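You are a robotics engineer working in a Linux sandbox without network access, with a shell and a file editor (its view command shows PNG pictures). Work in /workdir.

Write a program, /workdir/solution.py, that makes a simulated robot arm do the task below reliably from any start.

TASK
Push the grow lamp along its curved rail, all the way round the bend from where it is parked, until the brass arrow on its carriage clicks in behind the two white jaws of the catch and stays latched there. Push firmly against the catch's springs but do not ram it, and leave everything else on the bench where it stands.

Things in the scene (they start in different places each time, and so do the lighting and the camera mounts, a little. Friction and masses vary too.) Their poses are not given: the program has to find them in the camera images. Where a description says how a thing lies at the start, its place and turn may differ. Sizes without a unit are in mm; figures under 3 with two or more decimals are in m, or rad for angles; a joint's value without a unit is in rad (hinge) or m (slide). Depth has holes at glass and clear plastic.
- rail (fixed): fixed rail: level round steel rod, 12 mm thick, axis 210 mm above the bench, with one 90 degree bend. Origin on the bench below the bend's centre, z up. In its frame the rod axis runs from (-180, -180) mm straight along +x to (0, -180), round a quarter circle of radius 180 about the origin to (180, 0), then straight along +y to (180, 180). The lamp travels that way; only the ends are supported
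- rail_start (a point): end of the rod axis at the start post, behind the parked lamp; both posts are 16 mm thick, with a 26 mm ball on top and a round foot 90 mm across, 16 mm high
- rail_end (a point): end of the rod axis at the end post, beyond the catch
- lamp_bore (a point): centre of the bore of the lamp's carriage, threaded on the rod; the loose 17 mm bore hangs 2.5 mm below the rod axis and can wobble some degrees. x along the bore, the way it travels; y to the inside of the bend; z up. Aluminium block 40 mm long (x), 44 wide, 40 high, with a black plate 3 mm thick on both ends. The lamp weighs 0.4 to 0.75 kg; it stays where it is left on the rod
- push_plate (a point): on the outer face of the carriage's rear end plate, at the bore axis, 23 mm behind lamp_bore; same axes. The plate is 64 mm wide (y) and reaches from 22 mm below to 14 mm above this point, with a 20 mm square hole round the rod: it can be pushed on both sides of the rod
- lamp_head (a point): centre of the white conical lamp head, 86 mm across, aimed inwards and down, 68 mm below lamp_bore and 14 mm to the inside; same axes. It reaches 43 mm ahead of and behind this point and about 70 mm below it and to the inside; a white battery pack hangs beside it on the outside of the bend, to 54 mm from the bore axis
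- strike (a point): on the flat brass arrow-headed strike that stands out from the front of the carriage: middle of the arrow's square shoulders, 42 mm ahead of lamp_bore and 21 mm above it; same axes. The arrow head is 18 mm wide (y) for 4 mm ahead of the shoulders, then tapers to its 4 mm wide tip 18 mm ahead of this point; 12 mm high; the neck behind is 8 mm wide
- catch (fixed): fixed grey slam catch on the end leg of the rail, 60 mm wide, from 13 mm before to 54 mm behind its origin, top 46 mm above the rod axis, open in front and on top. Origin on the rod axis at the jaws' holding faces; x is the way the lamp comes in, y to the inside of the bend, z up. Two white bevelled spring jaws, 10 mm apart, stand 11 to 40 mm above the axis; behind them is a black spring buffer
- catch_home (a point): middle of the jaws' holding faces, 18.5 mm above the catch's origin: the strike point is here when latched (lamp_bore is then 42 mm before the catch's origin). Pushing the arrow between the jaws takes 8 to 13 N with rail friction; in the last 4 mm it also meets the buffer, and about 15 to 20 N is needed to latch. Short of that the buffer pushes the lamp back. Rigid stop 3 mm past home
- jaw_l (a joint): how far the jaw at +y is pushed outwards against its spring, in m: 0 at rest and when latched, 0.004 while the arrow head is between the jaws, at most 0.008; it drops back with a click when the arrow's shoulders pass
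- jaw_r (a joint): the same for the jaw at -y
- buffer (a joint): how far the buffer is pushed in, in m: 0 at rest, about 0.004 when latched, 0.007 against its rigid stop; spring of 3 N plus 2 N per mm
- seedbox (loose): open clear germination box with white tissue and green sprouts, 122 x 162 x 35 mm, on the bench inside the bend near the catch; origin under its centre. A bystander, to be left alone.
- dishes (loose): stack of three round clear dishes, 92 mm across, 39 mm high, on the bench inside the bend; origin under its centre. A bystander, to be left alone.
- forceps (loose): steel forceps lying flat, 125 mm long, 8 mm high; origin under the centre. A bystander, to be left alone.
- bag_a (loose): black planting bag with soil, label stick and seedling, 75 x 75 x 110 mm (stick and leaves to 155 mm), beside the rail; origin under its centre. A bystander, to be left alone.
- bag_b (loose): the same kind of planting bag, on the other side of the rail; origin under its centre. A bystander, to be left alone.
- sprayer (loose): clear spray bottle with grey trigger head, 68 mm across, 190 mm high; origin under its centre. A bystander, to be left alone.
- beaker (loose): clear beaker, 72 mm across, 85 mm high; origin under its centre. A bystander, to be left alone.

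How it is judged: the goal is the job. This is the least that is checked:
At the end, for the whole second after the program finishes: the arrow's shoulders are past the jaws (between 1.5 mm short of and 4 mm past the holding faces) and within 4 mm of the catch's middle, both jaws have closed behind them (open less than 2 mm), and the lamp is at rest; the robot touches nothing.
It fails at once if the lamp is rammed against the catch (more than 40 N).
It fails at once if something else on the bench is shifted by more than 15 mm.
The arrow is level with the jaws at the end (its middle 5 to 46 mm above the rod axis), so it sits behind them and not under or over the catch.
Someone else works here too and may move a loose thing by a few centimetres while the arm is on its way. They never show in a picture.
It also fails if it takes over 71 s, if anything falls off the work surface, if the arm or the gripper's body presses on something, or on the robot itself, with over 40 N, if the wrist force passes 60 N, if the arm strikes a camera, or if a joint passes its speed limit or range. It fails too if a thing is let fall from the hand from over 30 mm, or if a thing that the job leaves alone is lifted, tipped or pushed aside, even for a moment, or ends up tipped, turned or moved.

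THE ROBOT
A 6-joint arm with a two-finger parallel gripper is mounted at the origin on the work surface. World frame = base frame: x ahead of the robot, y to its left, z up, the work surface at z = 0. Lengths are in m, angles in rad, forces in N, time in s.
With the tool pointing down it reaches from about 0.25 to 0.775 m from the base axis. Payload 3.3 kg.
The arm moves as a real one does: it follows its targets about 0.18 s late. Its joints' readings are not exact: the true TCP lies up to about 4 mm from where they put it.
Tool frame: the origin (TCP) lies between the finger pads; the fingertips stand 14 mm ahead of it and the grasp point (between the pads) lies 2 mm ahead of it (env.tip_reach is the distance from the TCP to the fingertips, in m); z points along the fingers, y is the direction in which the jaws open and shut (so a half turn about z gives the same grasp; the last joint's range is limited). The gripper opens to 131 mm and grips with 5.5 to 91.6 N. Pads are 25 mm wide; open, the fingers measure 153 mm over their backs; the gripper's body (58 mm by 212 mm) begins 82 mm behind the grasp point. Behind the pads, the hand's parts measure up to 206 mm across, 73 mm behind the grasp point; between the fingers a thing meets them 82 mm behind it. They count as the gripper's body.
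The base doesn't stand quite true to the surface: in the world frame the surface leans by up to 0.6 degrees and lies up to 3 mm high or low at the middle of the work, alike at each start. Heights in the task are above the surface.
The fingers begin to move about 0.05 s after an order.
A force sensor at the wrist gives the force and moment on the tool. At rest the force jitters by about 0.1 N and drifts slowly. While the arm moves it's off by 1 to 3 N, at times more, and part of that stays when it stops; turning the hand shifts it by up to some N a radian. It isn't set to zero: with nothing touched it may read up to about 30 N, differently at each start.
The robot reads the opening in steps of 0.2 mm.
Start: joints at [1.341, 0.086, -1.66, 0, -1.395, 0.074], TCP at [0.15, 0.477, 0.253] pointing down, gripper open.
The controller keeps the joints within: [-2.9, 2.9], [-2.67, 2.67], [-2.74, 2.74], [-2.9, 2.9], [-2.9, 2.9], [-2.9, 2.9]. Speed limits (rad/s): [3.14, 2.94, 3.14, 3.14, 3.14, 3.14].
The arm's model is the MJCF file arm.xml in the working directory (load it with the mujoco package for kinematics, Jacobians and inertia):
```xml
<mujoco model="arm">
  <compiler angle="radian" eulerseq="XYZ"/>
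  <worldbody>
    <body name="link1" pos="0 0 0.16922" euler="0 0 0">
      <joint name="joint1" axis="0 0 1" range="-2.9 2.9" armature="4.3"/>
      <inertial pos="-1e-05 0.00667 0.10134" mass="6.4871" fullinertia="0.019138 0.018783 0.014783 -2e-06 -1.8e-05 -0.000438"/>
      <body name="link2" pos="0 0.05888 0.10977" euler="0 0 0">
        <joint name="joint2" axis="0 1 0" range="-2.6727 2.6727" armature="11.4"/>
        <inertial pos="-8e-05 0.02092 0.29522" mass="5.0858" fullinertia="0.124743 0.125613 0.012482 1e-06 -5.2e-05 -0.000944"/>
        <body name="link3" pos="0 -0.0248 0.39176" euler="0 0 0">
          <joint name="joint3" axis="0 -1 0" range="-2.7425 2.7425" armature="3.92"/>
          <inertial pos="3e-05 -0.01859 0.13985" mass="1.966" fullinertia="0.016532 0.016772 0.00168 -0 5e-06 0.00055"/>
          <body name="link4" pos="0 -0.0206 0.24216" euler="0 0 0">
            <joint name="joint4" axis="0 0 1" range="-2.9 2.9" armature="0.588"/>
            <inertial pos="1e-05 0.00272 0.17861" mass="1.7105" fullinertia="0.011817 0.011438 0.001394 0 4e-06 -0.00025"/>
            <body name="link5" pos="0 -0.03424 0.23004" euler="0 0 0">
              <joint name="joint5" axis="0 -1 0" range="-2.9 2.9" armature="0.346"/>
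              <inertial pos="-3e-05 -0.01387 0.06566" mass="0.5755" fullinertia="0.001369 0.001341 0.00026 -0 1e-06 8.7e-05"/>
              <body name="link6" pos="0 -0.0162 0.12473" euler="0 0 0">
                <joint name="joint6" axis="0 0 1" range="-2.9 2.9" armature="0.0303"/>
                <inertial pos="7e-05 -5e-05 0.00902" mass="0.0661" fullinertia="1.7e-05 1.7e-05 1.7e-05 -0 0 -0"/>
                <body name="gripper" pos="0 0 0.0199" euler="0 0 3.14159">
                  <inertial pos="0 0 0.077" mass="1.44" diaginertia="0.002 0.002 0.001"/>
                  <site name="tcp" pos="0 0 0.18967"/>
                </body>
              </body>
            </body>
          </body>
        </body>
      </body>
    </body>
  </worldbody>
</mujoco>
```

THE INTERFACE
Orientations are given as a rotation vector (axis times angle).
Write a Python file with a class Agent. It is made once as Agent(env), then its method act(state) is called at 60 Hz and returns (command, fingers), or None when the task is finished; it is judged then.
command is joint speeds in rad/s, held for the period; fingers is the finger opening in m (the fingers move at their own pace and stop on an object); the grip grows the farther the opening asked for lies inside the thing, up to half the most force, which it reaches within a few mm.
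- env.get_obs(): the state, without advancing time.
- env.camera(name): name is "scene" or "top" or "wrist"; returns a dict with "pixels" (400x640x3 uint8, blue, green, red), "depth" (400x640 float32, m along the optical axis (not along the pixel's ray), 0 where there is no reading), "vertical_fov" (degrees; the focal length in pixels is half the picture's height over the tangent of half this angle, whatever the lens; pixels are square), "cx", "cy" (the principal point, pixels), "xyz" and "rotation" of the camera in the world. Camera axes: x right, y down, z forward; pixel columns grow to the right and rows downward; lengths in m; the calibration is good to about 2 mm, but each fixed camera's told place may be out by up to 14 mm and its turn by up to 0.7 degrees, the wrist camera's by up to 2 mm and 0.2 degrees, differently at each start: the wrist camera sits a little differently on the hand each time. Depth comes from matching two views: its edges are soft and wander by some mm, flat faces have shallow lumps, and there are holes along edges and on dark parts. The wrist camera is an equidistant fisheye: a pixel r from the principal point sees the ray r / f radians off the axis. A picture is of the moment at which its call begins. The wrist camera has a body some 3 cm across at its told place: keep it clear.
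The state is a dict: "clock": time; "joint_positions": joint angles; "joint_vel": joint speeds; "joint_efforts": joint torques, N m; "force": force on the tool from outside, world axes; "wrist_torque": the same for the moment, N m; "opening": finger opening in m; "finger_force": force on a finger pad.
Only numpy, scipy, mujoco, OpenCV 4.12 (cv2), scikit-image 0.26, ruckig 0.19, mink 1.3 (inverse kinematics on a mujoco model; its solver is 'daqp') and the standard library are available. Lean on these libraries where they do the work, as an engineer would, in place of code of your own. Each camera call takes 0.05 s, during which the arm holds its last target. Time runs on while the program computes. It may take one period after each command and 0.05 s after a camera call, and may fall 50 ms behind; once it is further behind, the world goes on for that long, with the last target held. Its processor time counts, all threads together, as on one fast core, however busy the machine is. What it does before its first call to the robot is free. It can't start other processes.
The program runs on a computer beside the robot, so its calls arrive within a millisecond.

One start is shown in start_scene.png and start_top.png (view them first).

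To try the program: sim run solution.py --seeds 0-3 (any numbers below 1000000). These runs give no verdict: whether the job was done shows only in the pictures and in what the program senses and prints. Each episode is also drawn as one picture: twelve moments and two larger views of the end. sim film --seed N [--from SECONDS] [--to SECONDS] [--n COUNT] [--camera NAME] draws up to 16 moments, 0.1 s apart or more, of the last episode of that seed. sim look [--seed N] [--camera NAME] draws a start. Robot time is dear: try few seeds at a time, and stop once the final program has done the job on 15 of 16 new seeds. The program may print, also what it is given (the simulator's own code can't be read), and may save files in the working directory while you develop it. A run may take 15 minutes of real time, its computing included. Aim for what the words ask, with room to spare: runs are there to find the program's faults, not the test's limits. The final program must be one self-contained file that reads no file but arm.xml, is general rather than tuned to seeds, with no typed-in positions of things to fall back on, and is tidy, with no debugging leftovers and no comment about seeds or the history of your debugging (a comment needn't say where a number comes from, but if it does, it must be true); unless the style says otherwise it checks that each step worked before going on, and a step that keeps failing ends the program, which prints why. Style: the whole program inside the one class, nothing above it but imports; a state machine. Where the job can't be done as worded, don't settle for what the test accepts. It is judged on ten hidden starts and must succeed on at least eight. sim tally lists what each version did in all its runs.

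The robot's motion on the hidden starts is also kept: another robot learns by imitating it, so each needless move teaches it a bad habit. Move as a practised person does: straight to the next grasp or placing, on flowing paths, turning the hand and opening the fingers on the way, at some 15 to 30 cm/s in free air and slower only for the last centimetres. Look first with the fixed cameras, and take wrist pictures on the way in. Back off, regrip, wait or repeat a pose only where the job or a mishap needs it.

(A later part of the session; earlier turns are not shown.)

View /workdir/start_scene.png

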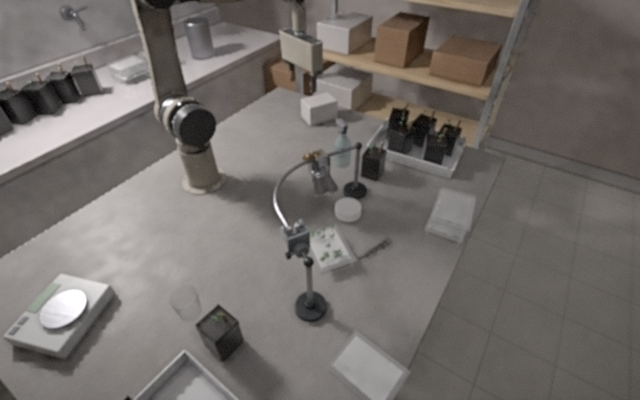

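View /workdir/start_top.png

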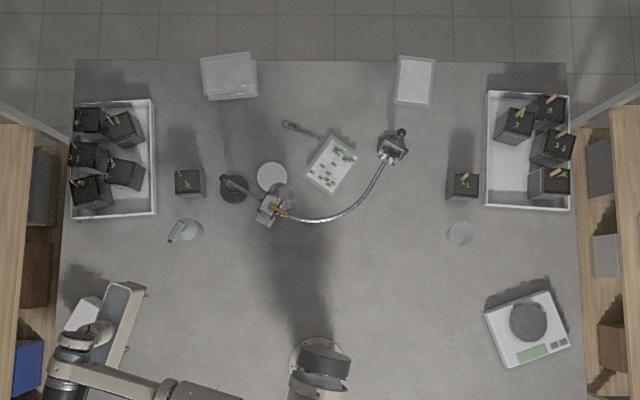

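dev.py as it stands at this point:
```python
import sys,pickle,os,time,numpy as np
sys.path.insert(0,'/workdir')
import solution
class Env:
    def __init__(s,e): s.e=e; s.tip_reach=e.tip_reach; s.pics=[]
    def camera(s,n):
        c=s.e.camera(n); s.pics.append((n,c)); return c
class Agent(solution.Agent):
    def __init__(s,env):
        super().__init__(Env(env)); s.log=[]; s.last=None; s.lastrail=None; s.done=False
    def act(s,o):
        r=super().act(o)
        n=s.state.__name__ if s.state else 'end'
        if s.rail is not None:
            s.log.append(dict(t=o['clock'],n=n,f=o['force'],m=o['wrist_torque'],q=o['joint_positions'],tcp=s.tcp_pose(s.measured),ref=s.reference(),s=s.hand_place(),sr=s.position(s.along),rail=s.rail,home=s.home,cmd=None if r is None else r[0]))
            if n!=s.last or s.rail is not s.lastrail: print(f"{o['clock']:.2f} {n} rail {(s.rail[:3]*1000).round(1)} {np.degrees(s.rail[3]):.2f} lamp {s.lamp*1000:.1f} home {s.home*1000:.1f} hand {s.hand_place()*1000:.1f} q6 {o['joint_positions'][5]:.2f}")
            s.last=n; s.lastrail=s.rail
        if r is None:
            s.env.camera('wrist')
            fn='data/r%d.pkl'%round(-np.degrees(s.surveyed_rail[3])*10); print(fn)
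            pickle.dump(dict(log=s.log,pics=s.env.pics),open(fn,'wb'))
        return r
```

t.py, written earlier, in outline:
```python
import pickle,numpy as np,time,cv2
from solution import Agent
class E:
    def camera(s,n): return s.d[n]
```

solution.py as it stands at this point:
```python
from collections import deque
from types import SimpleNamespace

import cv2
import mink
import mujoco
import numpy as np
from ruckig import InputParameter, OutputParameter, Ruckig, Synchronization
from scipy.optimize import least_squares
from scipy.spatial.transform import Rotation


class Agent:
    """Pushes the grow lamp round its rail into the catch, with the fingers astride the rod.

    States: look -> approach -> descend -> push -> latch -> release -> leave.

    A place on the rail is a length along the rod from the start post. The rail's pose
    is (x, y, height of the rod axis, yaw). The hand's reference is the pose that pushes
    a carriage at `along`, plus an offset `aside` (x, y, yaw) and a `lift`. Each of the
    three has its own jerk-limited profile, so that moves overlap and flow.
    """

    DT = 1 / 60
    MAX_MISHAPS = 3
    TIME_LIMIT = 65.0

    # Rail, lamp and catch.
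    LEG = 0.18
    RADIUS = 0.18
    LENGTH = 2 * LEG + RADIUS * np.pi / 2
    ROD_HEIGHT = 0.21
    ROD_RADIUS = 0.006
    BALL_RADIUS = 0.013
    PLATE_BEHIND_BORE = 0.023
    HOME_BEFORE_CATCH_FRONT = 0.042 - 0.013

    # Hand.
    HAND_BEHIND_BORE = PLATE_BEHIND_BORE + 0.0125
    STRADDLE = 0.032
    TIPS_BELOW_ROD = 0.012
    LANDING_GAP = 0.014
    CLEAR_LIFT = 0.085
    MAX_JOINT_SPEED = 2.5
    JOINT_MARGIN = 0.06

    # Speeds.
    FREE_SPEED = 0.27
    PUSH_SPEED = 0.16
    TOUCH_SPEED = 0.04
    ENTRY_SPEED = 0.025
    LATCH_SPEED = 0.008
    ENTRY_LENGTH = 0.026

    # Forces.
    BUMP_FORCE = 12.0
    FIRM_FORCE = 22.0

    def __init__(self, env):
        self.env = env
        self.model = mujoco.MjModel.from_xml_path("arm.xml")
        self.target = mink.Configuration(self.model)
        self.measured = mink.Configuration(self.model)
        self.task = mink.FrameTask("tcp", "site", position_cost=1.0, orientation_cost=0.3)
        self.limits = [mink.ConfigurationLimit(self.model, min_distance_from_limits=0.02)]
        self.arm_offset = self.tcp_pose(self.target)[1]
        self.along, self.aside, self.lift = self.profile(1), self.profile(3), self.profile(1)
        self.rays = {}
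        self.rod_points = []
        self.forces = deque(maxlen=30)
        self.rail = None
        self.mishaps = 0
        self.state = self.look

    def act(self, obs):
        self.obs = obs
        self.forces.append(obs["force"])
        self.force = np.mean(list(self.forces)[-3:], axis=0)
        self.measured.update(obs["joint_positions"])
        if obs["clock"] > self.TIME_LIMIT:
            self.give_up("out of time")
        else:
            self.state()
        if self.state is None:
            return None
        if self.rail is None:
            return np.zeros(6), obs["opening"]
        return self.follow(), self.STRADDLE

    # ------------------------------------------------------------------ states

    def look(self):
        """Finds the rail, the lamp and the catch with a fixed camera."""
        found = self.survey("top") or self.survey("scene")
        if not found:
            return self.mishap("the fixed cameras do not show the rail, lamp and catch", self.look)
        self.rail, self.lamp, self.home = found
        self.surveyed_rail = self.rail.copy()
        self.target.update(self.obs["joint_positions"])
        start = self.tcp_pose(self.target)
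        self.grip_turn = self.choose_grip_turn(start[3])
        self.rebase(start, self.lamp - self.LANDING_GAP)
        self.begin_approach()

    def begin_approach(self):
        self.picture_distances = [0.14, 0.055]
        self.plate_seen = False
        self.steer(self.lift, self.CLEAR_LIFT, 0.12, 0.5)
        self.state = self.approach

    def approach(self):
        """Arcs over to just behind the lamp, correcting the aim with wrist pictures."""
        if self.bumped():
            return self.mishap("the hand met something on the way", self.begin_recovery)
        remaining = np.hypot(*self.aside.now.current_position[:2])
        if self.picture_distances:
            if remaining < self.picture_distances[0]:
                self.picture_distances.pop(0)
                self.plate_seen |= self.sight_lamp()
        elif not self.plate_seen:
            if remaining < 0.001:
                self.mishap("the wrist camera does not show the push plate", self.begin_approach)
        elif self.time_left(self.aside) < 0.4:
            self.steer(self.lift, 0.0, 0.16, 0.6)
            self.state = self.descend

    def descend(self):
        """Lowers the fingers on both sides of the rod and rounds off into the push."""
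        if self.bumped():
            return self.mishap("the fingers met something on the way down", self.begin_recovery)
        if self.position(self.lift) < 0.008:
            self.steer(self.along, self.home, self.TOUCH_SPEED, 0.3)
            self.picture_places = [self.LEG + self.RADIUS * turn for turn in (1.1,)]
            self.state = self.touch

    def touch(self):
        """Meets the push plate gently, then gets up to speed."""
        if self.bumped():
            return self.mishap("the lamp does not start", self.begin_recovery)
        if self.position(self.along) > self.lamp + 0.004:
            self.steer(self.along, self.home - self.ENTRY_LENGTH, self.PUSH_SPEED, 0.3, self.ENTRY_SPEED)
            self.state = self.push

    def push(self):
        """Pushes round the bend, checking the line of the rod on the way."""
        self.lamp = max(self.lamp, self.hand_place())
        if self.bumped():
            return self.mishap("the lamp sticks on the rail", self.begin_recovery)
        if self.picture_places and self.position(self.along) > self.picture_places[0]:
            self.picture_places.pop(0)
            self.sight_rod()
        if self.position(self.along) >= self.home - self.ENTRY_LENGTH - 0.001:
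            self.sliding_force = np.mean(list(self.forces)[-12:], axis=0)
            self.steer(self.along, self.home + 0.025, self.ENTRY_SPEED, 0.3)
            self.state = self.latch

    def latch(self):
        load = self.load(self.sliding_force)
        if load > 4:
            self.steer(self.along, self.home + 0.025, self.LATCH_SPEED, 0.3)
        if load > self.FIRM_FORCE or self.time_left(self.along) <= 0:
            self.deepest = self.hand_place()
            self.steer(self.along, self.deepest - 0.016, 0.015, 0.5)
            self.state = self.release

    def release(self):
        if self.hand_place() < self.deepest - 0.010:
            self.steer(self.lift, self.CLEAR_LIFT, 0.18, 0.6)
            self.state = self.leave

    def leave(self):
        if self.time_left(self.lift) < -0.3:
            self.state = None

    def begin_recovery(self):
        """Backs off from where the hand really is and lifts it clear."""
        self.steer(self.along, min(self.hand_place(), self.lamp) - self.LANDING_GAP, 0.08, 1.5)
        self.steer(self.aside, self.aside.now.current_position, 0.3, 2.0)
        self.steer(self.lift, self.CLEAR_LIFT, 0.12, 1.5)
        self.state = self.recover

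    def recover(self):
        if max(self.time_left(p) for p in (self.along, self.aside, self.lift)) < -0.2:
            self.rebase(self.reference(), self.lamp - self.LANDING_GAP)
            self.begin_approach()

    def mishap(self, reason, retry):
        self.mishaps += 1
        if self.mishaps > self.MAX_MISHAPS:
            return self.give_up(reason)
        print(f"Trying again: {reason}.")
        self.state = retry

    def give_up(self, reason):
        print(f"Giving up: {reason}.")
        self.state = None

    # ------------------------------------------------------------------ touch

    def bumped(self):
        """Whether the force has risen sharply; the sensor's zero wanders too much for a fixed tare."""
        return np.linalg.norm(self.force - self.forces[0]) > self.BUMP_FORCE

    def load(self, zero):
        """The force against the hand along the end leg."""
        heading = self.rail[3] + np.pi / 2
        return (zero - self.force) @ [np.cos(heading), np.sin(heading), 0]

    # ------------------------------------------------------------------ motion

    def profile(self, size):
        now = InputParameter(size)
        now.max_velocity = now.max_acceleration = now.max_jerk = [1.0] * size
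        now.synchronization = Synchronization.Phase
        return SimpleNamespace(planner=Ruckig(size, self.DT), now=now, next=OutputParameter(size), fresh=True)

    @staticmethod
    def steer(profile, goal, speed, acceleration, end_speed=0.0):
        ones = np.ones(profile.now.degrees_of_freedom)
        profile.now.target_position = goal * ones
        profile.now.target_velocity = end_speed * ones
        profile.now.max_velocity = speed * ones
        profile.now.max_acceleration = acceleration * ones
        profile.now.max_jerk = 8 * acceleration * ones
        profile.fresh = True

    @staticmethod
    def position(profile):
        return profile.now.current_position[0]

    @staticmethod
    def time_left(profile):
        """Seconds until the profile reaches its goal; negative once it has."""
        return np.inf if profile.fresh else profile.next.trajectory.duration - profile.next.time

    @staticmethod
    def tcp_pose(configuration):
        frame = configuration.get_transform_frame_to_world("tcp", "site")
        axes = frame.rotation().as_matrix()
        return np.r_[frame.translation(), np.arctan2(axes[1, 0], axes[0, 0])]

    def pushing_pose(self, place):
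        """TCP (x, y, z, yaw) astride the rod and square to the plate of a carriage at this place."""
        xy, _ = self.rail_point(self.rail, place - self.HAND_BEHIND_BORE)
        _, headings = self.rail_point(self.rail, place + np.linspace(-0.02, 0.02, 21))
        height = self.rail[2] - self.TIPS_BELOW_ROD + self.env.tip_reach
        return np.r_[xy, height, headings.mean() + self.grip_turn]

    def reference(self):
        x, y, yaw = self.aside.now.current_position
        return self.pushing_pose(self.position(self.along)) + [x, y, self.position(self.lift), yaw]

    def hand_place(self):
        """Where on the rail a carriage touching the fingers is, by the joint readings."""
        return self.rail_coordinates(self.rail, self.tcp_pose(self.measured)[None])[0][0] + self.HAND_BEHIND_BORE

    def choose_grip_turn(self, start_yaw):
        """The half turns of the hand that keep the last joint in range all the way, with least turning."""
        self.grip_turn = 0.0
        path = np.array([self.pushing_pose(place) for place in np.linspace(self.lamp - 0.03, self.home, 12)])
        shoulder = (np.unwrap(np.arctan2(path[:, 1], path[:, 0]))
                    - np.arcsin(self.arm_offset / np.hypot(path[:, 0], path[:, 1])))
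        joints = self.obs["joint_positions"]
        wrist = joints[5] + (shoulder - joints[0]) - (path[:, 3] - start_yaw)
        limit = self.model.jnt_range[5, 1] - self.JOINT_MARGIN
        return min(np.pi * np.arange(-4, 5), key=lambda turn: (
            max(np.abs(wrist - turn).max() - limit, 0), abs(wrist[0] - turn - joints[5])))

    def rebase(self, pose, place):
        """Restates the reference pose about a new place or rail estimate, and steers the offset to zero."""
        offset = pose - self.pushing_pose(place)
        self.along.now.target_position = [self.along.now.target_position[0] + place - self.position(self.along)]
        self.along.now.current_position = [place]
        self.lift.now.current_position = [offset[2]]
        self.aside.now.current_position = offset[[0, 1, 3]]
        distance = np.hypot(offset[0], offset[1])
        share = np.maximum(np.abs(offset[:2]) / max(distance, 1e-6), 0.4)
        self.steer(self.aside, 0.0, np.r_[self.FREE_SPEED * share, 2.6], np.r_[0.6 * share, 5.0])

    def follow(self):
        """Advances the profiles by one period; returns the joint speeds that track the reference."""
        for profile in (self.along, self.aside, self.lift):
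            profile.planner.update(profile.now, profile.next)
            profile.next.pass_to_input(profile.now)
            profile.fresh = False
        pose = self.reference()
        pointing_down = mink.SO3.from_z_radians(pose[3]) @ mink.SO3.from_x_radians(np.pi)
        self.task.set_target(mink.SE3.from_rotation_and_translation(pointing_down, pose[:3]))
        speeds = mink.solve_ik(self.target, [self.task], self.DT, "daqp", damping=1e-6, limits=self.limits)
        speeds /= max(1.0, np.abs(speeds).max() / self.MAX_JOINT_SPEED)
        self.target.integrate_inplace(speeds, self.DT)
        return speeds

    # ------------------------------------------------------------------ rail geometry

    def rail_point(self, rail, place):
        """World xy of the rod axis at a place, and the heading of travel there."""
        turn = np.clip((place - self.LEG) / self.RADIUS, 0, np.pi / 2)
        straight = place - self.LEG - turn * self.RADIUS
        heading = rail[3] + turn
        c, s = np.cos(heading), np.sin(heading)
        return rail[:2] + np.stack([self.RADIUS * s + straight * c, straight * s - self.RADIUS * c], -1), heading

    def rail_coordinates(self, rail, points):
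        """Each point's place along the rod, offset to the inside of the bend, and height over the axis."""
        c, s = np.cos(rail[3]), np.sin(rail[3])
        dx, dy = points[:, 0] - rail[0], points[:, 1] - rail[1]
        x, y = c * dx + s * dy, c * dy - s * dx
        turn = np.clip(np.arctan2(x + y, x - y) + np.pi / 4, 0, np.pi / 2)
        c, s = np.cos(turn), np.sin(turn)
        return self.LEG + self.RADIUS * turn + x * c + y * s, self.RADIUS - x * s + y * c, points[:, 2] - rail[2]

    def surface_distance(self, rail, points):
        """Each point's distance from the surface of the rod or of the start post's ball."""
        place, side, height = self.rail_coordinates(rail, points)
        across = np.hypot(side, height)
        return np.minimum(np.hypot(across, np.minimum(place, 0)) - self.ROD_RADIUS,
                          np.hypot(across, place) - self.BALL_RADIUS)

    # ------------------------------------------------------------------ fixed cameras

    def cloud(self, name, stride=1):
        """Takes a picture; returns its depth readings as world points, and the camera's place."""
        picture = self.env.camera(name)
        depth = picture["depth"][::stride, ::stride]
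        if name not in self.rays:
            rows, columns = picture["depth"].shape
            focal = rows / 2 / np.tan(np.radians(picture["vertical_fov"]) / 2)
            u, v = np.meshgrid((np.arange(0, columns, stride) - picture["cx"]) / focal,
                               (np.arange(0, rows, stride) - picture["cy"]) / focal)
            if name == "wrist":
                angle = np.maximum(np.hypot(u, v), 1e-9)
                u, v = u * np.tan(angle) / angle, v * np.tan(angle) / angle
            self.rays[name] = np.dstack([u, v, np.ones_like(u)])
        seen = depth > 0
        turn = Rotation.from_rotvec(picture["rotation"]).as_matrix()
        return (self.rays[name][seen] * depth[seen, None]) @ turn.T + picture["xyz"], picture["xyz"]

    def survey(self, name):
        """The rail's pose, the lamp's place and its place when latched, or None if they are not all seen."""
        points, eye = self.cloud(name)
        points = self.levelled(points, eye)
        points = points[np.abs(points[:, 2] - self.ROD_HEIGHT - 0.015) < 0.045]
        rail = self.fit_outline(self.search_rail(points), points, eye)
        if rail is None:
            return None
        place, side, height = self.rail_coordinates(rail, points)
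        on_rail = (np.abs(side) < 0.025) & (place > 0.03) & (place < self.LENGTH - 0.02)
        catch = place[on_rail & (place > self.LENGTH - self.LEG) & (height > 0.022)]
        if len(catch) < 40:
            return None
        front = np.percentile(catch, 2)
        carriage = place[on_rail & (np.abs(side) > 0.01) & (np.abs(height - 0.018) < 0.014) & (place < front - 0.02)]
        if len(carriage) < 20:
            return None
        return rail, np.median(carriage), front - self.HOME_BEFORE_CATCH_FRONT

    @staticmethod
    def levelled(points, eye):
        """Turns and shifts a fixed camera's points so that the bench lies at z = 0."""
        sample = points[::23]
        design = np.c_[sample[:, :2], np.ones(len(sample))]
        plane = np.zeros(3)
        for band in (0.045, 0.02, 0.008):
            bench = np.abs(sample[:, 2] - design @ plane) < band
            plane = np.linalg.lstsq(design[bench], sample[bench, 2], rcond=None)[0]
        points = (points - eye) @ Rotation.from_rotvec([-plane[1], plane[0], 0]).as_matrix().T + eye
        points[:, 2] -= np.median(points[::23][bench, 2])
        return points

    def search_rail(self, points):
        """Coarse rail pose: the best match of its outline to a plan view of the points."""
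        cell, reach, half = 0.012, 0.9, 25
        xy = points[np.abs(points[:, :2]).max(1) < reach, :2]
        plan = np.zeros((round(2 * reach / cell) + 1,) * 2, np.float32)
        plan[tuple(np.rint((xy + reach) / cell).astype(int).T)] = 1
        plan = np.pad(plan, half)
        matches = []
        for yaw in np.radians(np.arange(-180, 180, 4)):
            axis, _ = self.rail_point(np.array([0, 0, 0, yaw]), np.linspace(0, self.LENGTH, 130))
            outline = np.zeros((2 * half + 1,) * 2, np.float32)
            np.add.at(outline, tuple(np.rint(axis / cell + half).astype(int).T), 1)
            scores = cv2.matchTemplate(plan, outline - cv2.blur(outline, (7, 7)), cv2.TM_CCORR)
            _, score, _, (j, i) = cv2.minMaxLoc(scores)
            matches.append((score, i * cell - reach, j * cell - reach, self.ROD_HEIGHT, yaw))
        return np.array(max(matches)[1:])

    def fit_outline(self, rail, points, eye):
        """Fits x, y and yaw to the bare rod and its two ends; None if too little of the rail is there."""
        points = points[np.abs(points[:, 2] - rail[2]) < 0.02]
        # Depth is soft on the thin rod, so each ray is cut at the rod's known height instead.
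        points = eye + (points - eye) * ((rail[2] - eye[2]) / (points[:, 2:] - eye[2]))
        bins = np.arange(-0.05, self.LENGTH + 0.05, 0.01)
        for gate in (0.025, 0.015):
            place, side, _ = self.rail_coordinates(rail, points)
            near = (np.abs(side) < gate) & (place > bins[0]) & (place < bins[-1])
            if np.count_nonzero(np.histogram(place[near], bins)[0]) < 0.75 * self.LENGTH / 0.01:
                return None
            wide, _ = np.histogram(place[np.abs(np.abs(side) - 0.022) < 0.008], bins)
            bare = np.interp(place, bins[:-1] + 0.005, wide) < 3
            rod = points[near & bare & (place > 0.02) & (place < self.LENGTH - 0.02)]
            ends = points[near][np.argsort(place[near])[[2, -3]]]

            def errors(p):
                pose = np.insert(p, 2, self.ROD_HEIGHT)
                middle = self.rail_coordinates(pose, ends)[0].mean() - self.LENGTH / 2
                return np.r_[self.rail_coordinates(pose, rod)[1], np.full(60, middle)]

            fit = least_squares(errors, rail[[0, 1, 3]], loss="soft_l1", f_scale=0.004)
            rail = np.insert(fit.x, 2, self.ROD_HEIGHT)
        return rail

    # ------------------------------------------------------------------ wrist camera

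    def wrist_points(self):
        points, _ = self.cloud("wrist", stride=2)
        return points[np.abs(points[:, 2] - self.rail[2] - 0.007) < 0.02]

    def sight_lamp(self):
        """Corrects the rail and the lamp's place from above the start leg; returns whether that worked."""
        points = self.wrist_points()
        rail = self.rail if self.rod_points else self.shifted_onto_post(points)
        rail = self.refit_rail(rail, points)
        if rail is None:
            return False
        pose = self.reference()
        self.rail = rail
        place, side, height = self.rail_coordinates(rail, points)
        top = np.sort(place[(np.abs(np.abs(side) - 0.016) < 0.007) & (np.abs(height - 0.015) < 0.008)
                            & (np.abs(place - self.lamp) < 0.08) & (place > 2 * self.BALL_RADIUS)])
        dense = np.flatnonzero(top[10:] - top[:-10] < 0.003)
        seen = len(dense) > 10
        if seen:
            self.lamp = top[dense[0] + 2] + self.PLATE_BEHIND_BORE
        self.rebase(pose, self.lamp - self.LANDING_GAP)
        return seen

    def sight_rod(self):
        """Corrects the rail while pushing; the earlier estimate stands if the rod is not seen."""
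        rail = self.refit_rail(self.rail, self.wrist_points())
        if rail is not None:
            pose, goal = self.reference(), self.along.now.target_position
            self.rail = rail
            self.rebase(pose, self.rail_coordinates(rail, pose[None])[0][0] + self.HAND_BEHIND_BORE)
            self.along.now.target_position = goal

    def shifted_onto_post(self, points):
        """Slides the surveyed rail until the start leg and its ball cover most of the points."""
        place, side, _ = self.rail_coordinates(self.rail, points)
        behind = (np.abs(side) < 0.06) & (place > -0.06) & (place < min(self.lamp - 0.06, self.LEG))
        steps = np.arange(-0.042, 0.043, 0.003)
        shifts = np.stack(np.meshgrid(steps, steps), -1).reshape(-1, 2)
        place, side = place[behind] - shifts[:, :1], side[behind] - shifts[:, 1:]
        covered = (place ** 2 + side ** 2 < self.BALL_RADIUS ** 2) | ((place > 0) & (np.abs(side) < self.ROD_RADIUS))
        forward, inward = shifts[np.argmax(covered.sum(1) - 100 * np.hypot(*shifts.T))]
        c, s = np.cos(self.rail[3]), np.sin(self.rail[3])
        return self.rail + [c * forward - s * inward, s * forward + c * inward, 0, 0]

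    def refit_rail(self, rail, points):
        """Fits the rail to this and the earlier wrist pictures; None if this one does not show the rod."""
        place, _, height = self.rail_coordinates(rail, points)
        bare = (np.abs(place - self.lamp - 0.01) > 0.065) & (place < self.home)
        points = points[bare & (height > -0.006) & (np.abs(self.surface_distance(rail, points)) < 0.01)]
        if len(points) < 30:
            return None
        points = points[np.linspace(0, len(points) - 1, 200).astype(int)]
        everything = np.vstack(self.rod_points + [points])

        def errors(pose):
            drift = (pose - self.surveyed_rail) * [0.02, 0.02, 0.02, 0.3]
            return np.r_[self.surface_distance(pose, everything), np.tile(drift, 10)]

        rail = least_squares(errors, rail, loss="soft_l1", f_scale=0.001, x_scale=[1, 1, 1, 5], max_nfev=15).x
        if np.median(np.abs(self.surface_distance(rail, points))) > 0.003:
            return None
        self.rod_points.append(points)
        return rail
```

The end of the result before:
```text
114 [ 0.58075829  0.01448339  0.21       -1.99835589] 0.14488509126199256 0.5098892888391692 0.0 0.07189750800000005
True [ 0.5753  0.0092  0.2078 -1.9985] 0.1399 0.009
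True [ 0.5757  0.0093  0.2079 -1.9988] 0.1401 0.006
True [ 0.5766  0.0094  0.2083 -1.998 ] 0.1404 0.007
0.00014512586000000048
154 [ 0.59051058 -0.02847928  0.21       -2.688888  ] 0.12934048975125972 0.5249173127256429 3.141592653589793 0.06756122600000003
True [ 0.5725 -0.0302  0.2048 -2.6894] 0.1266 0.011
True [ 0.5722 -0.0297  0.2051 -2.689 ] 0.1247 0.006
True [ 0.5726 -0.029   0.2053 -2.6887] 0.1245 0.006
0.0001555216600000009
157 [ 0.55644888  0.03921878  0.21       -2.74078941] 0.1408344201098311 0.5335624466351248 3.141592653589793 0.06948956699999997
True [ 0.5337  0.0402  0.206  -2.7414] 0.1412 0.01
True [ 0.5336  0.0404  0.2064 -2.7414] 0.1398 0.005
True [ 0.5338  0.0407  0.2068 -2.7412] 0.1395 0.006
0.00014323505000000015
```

```bash
cd /workdir; sim run dev.py --seeds 0-1; python3 -c "import matplotlib; print(matplotlib.__version__)"
```

```text
seed 0: ran (12.83 s)
  peaks (forces smoothed over 0.04 s; joint_speed as a share of its limit): {'wrist_N': 32.16, 'joint_speed': 0.42}
  printed:
    0.00 approach rail [556.4  39.2 210. ] -157.04 lamp 140.8 home 533.6 hand 278.2 q6 0.07
    1.62 approach rail [533.6  40.1 205.8] -157.07 lamp 140.6 home 533.6 hand 215.8 q6 0.02
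    1.92 approach rail [533.6  40.2 206.1] -157.09 lamp 139.9 home 533.6 hand 175.4 q6 0.02
    2.17 descend rail [533.6  40.2 206.1] -157.09 lamp 139.9 home 533.6 hand 149.8 q6 0.01
    2.88 touch rail [533.6  40.2 206.1] -157.09 lamp 139.9 home 533.6 hand 126.2 q6 0.08
    3.47 push rail [533.6  40.2 206.1] -157.09 lamp 139.9 home 533.6 hand 137.3 q6 0.08
    5.13 push rail [534.   39.9 207.2] -157.11 lamp 349.5 home 533.6 hand 349.4 q6 -0.97
    6.20 latch rail [534.   39.9 207.2] -157.11 lamp 496.4 home 533.6 hand 496.4 q6 -1.95
    8.95 release rail [534.   39.9 207.2] -157.11 lamp 496.4 home 533.6 hand 529.6 q6 -2.03
    10.28 leave rail [534.   39.9 207.2] -157.11 lamp 496.4 home 533.6 hand 519.4 q6 -2.00
    11.48 end rail [534.   39.9 207.2] -157.11 lamp 496.4 home 533.6 hand 513.8 q6 -1.99
    data/r1570.pkl
seed 1: ran (12.85 s)
  peaks (forces smoothed over 0.04 s; joint_speed as a share of its limit): {'wrist_N': 32.9, 'joint_speed': 0.47}
  printed:
    0.00 approach rail [580.8  14.5 210. ] -114.50 lamp 144.9 home 509.9 hand -26.5 q6 0.07
    1.43 approach rail [575.    9.  207.7] -114.51 lamp 140.1 home 509.9 hand 53.4 q6 1.44
    1.80 approach rail [575.5   9.3 207.9] -114.52 lamp 140.1 home 509.9 hand 89.3 q6 1.89
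    2.03 descend rail [575.5   9.3 207.9] -114.52 lamp 140.1 home 509.9 hand 109.5 q6 2.15
    2.75 touch rail [575.5   9.3 207.9] -114.52 lamp 140.1 home 509.9 hand 125.5 q6 2.43
    3.33 push rail [575.5   9.3 207.9] -114.52 lamp 140.1 home 509.9 hand 137.6 q6 2.41
    5.00 push rail [576.9  10.4 207.8] -114.23 lamp 351.6 home 509.9 hand 351.4 q6 1.01
    5.92 latch rail [576.9  10.4 207.8] -114.23 lamp 473.8 home 509.9 hand 473.8 q6 0.22
    9.00 release rail [576.9  10.4 207.8] -114.23 lamp 473.8 home 509.9 hand 510.5 q6 0.19
    10.30 leave rail [576.9  10.4 207.8] -114.23 lamp 473.8 home 509.9 hand 500.3 q6 0.20
    11.50 end rail [576.9  10.4 207.8] -114.23 lamp 473.8 home 509.9 hand 494.4 q6 0.20
    data/r1145.pkl
seed 0 drawn, picture: /workdir/pics/film_11_0.png
seed 1 drawn, picture: /workdir/pics/film_11_1.png
2 run
Traceback (most recent call last):
  File "<string>", line 1, in <module>
    import matplotlib; print(matplotlib.__version__)
    ^^^^^^^^^^^^^^^^^
ModuleNotFoundError: No module named 'matplotlib'
```

```bash
cd /workdir; cat > pl.py <<'E'
import pickle,sys,numpy as np,cv2
rows=[]
for fn in sys.argv[1:]:
    D=pickle.load(open(fn,'rb'));L=D['log']; g=lambda k:np.array([l[k] for l in L])
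    h=L[-1]['rail'][3]+np.pi/2; R=np.array([[-np.cos(h),-np.sin(h),0],[-np.sin(h),np.cos(h),0],[0,0,1]])
    F=(g('f')-g('f')[-5:].mean(0))@R.T; s=(g('s')-L[-1]['home'])*1000; t=g('t'); sr=(g('sr')-L[-1]['home'])*1000
    im=np.full((400,1400,3),255,'u1'); Y=lambda f:330-f*9
    for f in range(-5,36,5): cv2.line(im,(0,Y(f)),(1400,Y(f)),(210,)*3); cv2.putText(im,str(f),(0,Y(f)),0,.4,(0,0,0))
    for x in range(-40,11,5): cv2.line(im,(700+(x+40)*14,0),(700+(x+40)*14,400),(210,)*3); cv2.putText(im,str(x),(700+(x+40)*14,395),0,.4,(0,0,0))
    for x in range(0,14): cv2.putText(im,str(x),(x*50,395),0,.4,(0,0,0))
    k=s>-40; k[:150]=False
    for j,c in enumerate([(0,0,255),(0,160,0),(255,0,0)]):
        cv2.polylines(im,[np.c_[t*50,Y(F[:,j])].astype('i4')],False,c); cv2.polylines(im,[np.c_[700+(s[k]+40)*14,Y(F[k,j])].astype('i4')],False,c)
    cv2.putText(im,fn,(30,20),0,.6,(0,0,0))
    rows.append(np.hstack([im,cv2.resize(D['pics'][-1][1]['pixels'][50:300,195:445],(400,400),interpolation=cv2.INTER_CUBIC)]))
cv2.imwrite('a.png',np.vstack(rows))
E
python3 pl.py data/r1570.pkl data/r1145.pkl
python3 - <<'E'
import pickle,numpy as np
L=pickle.load(open('/workdir/data/r1570.pkl','rb'))['log'];h=L[-1]['rail'][3]+np.pi/2; R=np.array([[-np.cos(h),-np.sin(h),0],[-np.sin(h),np.cos(h),0],[0,0,1]])
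for l in L[::3]:
    if 7.6<l['t']<10.4: print(round(l['t'],2),l['n'],round((l['sr']-l['home'])*1e3,1),round((l['s']-l['home'])*1e3,2),(R@(l['f']-L[-1]['f'])).round(1))
E
```

View /workdir/a.png

View /workdir/pics/film_11_0.png

```text
7.65 latch -10.3 -11.87 [ 5.4 -1.3 -0.6]
7.7 latch -9.9 -11.57 [ 6.3 -1.2  0.5]
7.75 latch -9.5 -11.24 [ 7.  -1.6  0.5]
7.8 latch -9.1 -10.9 [ 7.7 -1.   0.7]
7.85 latch -8.7 -10.56 [ 8.2 -1.2  1. ]
7.9 latch -8.3 -10.22 [ 9.2 -1.3  1.3]
7.95 latch -7.9 -9.89 [ 9.7 -1.4  1.5]
8.0 latch -7.5 -9.55 [10.3 -1.7  1.6]
8.05 latch -7.1 -9.21 [11.4 -1.4  1.6]
8.1 latch -6.7 -8.87 [11.9 -1.3  2.4]
8.15 latch -6.3 -8.53 [12.6 -1.8  2.4]
8.2 latch -5.9 -8.1 [11.2 -0.9  1.4]
8.25 latch -5.5 -7.75 [12.  -0.9  2. ]
8.3 latch -5.1 -7.45 [12.7 -1.1  2.5]
8.35 latch -4.7 -7.2 [13.3 -2.   3.4]
8.4 latch -4.3 -6.93 [13.8 -1.7  3.5]
8.45 latch -3.9 -6.65 [14.8 -2.   3.9]
8.5 latch -3.5 -6.36 [15.3 -1.7  4. ]
8.55 latch -3.1 -6.08 [15.8 -2.1  4.2]
8.6 latch -2.7 -5.8 [16.4 -2.1  4.6]
8.65 latch -2.3 -5.52 [16.6 -2.5  4.7]
8.7 latch -1.9 -5.24 [17.6 -2.5  5.5]
8.75 latch -1.5 -4.96 [18.4 -2.4  5.8]
8.8 latch -1.1 -4.67 [19.  -2.6  6.1]
8.85 latch -0.7 -4.39 [19.9 -3.   6.2]
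8.9 latch -0.3 -4.11 [20.1 -3.1  6.7]
8.95 release 0.1 -4.01 [23.4 -5.4  9.2]
9.0 release 0.3 -3.92 [25.6 -6.1 11.2]
9.05 release -0.1 -3.85 [27.2 -6.6 11.5]
9.1 release -0.8 -3.78 [28.7 -7.1 12.6]
9.15 release -1.6 -3.77 [28.6 -7.6 13.2]
9.2 release -2.3 -3.76 [28.5 -7.5 13. ]
9.25 release -3.1 -3.76 [28.6 -7.6 13.2]
9.3 release -3.8 -3.76 [28.4 -7.1 13. ]
9.35 release -4.6 -3.77 [27.6 -6.3 12.8]
9.4 release -5.3 -3.84 [21.6 -6.4 11.5]
9.45 release -6.1 -4.04 [16.3 -4.5  6.3]
9.5 release -6.8 -4.28 [14.4 -4.8  3.5]
9.55 release -7.6 -4.54 [13.6 -6.   1.8]
9.6 release -8.3 -4.94 [12.4 -5.5  3.1]
9.65 release -9.1 -5.47 [11.6 -5.4  2.1]
9.7 release -9.8 -6.07 [11.2 -5.2  1.3]
9.75 release -10.6 -6.67 [10.1 -5.1  0.6]
9.8 release -11.3 -7.26 [ 9.6 -4.6  0.2]
9.85 release -12.1 -7.83 [ 8.5 -4.4  0.4]
9.9 release -12.8 -8.34 [ 6.5 -4.1 -0.6]
9.95 release -13.6 -8.49 [ 3.1 -2.  -1.7]
10.0 release -14.3 -8.65 [ 0.6 -0.4 -0. ]
10.05 release -15.1 -8.95 [-0.2  0.3  0.3]
10.1 release -15.8 -9.9 [-0.4  0.5  0.5]
10.15 release -16.6 -11.09 [ 0.4  0.4 -0. ]
10.2 release -17.3 -12.3 [0.3 0.1 0.2]
10.25 release -18.1 -13.44 [ 0.4 -0.6  0.6]
10.3 leave -18.8 -14.5 [-0.5 -0.   0.7]
10.35 leave -19.6 -15.47 [-0.7 -0.1  0.1]
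```

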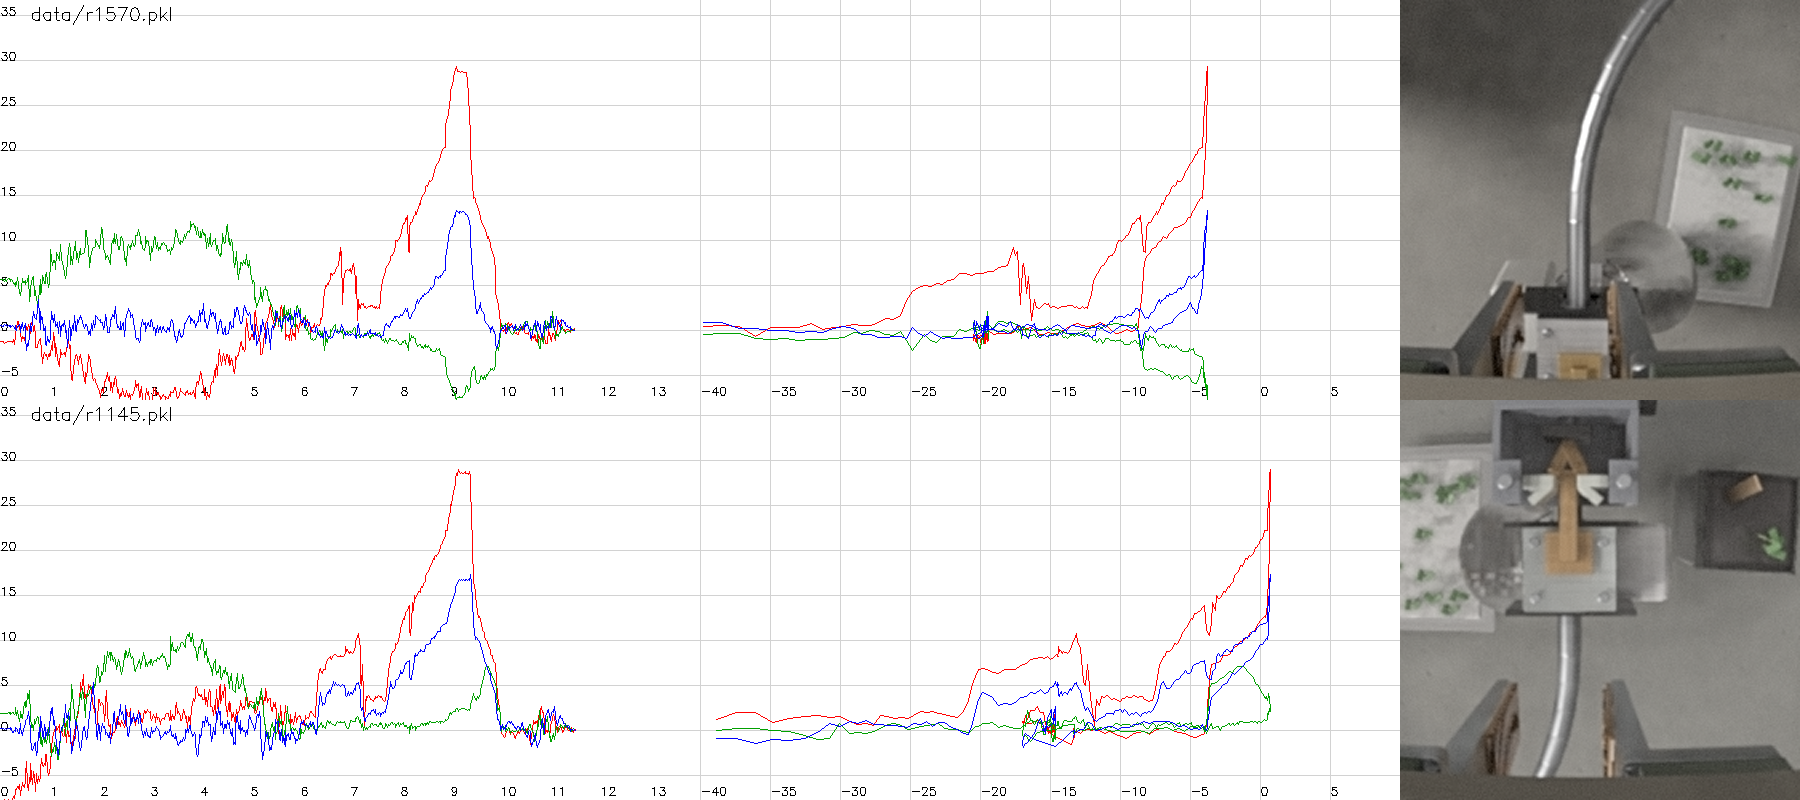

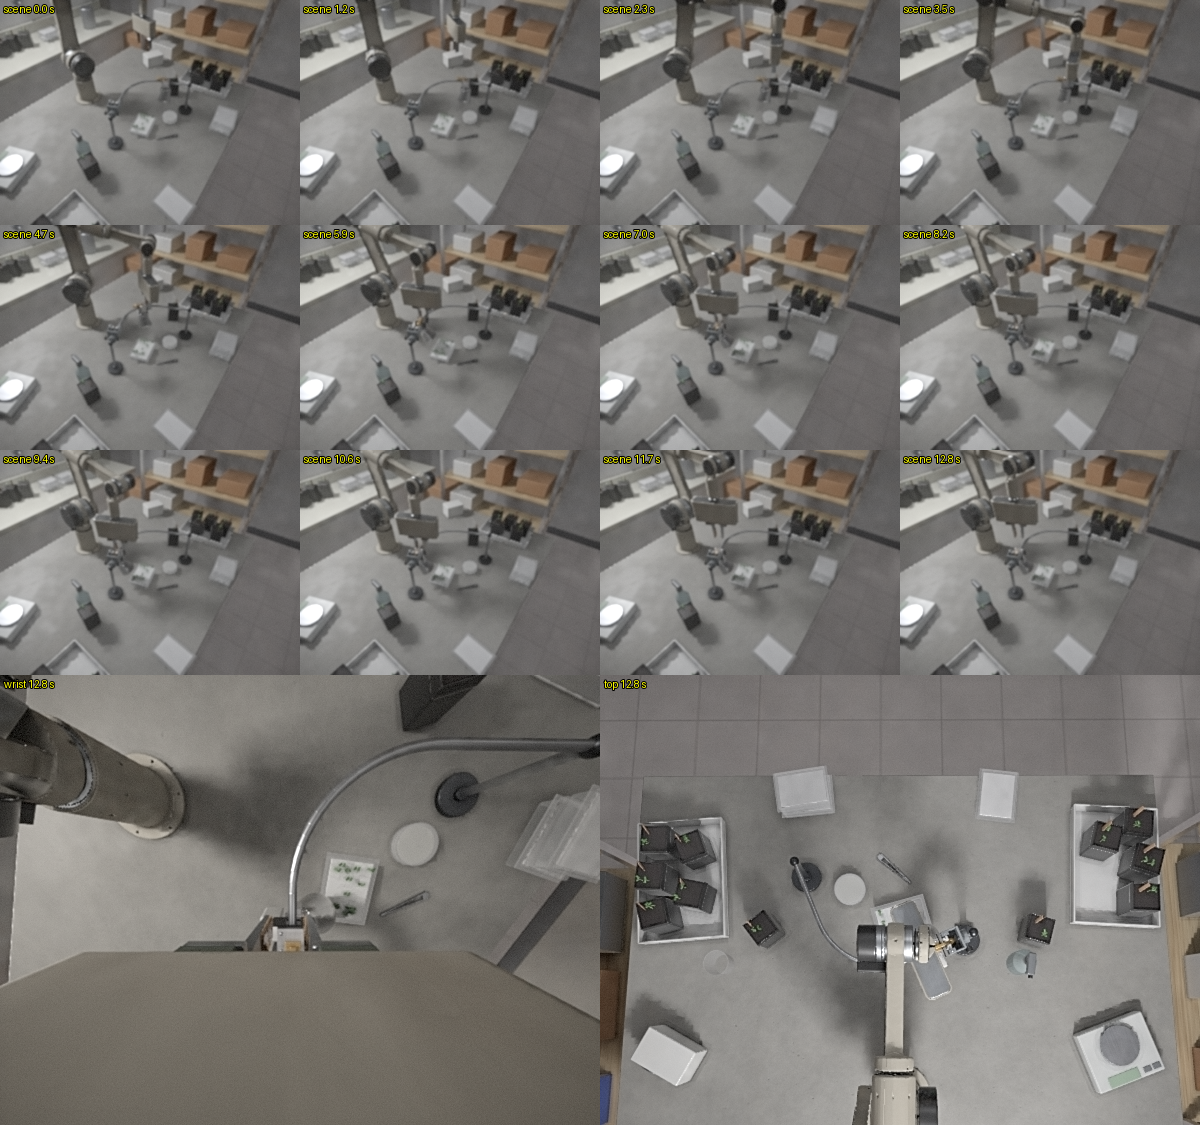

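```bash
cd /workdir; python3 - <<'E'
s=open('solution.py').read()
a=s.index("        if self.position(self.along) >= self.home - self.ENTRY_LENGTH - 0.001:")
b=s.index("    def begin_recovery")
s=s[:a]+'''        if self.position(self.along) >= self.home - self.ENTRY_LENGTH - 0.001:
            self.sliding_force = np.mean(list(self.forces)[-12:], axis=0)
            self.begin_latch()

    def begin_latch(self):
        self.click_place = -np.inf
        self.peak_load = 0.0
        self.state = self.latch

    def latch(self):
        """Presses on, ever slower as the springs resist, until just past the click or until firm."""
        place, loads = self.hand_place(), self.loads(list(self.forces)[-5:], self.sliding_force)
        load = loads[-2:].mean()
        self.peak_load = max(self.peak_load, load)
        if loads[-1] < loads.max() - self.CLICK_DROP:
            self.click_place = place
        # The load also drops as the arrow's taper clears the jaws, but then it stays low.
        clicked = 0.0012 < place - self.click_place < 0.003 and load > self.LATCHED_FORCE
        if (clicked and self.trust_click) or load > self.FIRM_FORCE:
            self.unloading = []
            self.steer(self.along, place - 0.001, 0.05, 1.0, -self.RELEASE_SPEED)
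            self.state = self.release
        elif place > self.home + self.HOME_TOLERANCE + 0.004:
            self.mishap("the catch was not felt", self.begin_recovery)
        else:
            speed = np.interp(self.peak_load, [3, 11, 18], [self.ENTRY_SPEED, 0.012, 0.005])
            self.steer(self.along, self.home + 0.05, speed, 0.3)

    def release(self):
        """Eases off the plate, feeling whether the jaws take over the buffer's load."""
        self.unloading.append(np.r_[self.hand_place(), self.obs["force"]])
        places, forces = np.array(self.unloading)[:, 0], np.array(self.unloading)[:, 1:]
        if places[-1] > places.max() - 0.008:
            return
        if self.jaws_hold(places, self.loads(forces, forces[-6:].mean(0))):
            print("The lamp is latched.")
            self.begin_leave()
        else:
            self.trust_click = False
            self.mishap("the jaws do not hold the lamp", self.begin_latch)

    def begin_leave(self):
        self.steer(self.along, min(self.position(self.along), self.hand_place()) - 0.01, 0.05, 0.4)
        self.steer(self.lift, self.CLEAR_LIFT, 0.18, 0.6)
        self.state = self.leave

    def leave(self):
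        """Lifts the fingers clear of the rod and lets the arm come to rest."""
        if self.time_left(self.lift) < -0.25:
            self.state = None

'''+s[b:]
s=s.replace('''        print(f"Giving up: {reason}.")
        self.state = None
''','''        print(f"Giving up: {reason}.")
        if self.rail is None:
            self.state = None
        else:
            self.steer(self.aside, self.aside.now.current_position, 0.3, 2.0)
            self.begin_leave()
''')
s=s.replace('''        if obs["clock"] > self.TIME_LIMIT:
''','''        if obs["clock"] > self.TIME_LIMIT and self.state != self.leave:
''')
a=s.index("    def load(self");b=s.index("    # ------------------------------------------------------------------ motion")
s=s[:a]+'''    def loads(self, forces, zero):
        """The part of each force that opposes the push along the end leg."""
        heading = self.rail[3] + np.pi / 2
        return (zero - forces) @ [np.cos(heading), np.sin(heading), 0]

    def jaws_hold(self, places, loads):
        """Whether the load vanished in one step, near the catch's home, as the hand drew back.

        A latched lamp stops at the jaws with the buffer still pressed in, so the load drops
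        at once. An unlatched one follows the fingers and the load fades with the spring.
        """
        touching = np.flatnonzero(loads > 2.5)
        if len(touching) == 0:
            return False
        parted = places[min(touching[-1] + 1, len(places) - 1)]
        just_before = loads[(places >= parted) & (places < parted + 0.0012)]
        return just_before.max() > self.HOLD_STEP and abs(parted - self.home) < self.HOME_TOLERANCE

'''+s[b:]
s=s.replace('''    LATCH_SPEED = 0.008
    ENTRY_LENGTH = 0.026
''','''    RELEASE_SPEED = 0.02
''').replace('''    FIRM_FORCE = 22.0
''','''    CLICK_DROP = 2.0
    LATCHED_FORCE = 13.0
    FIRM_FORCE = 21.0
    HOLD_STEP = 5.8
''').replace('''    HOME_BEFORE_CATCH_FRONT = 0.042 - 0.013
''','''    HOME_BEFORE_CATCH_FRONT = 0.042 - 0.013
    HOME_TOLERANCE = 0.012
    ENTRY_LENGTH = 0.024
''').replace("        self.mishaps = 0\n","        self.mishaps = 0\n        self.trust_click = True\n")
open('solution.py','w').write(s)
E
cat > fs.py <<'E'
from t import *
import mink
D=pickle.load(open('data/r1145.pkl','rb')); n,c=D['pics'][-1]; e.d={'wrist':c}; P,eye=a.cloud('wrist'); p=D['log'][-1]['tcp']
cs,sn=np.cos(p[3]),np.sin(p[3]); Q=(P-p[:3])@np.array([[cs,-sn,0],[sn,cs,0],[0,0,1]])*1000
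for z in range(-14,50,4):
    k=(abs(Q[:,2]-z)<1)&(abs(Q[:,1])>14)&(abs(Q[:,1])<45)&(abs(Q[:,0])<35)
    if k.sum()>3: print(z,k.sum(),np.percentile(Q[k,0],[50,90,99]).round(1),np.percentile(Q[k,1],[1,99]).round(1))
E
python3 fs.py
```

```text
-14 16 [2.5 9.1 9.5] [-27.1  27.1]
-10 23 [ 8.7 10.7 11. ] [-22.7  41. ]
-6 34 [10.2 11.4 11.5] [-24.9  22.9]
-2 52 [ 9.9 11.4 11.6] [-22.4  23.1]
2 65 [ 9.4 11.2 11.4] [-22.4  26.5]
6 67 [ 8.8 11.6 11.7] [-24.1  34. ]
10 93 [10.2 11.5 11.9] [-23.   28.3]
14 79 [10.7 11.5 11.9] [-23.8  25.4]
18 86 [10.6 11.5 11.8] [-25.8  27. ]
22 82 [10.5 11.6 11.9] [-24.3  25.7]
26 96 [10.6 11.7 12. ] [-24.   28.1]
30 96 [10.6 11.7 12. ] [-27.5  26. ]
34 120 [10.7 11.8 12. ] [-24.7  31.1]
38 227 [ 6.8 11.5 11.9] [-24.5  25.9]
42 104 [11.3 11.7 12.1] [-25.9  27. ]
46 87 [11.1 11.7 12. ] [-24.9  28.3]
```

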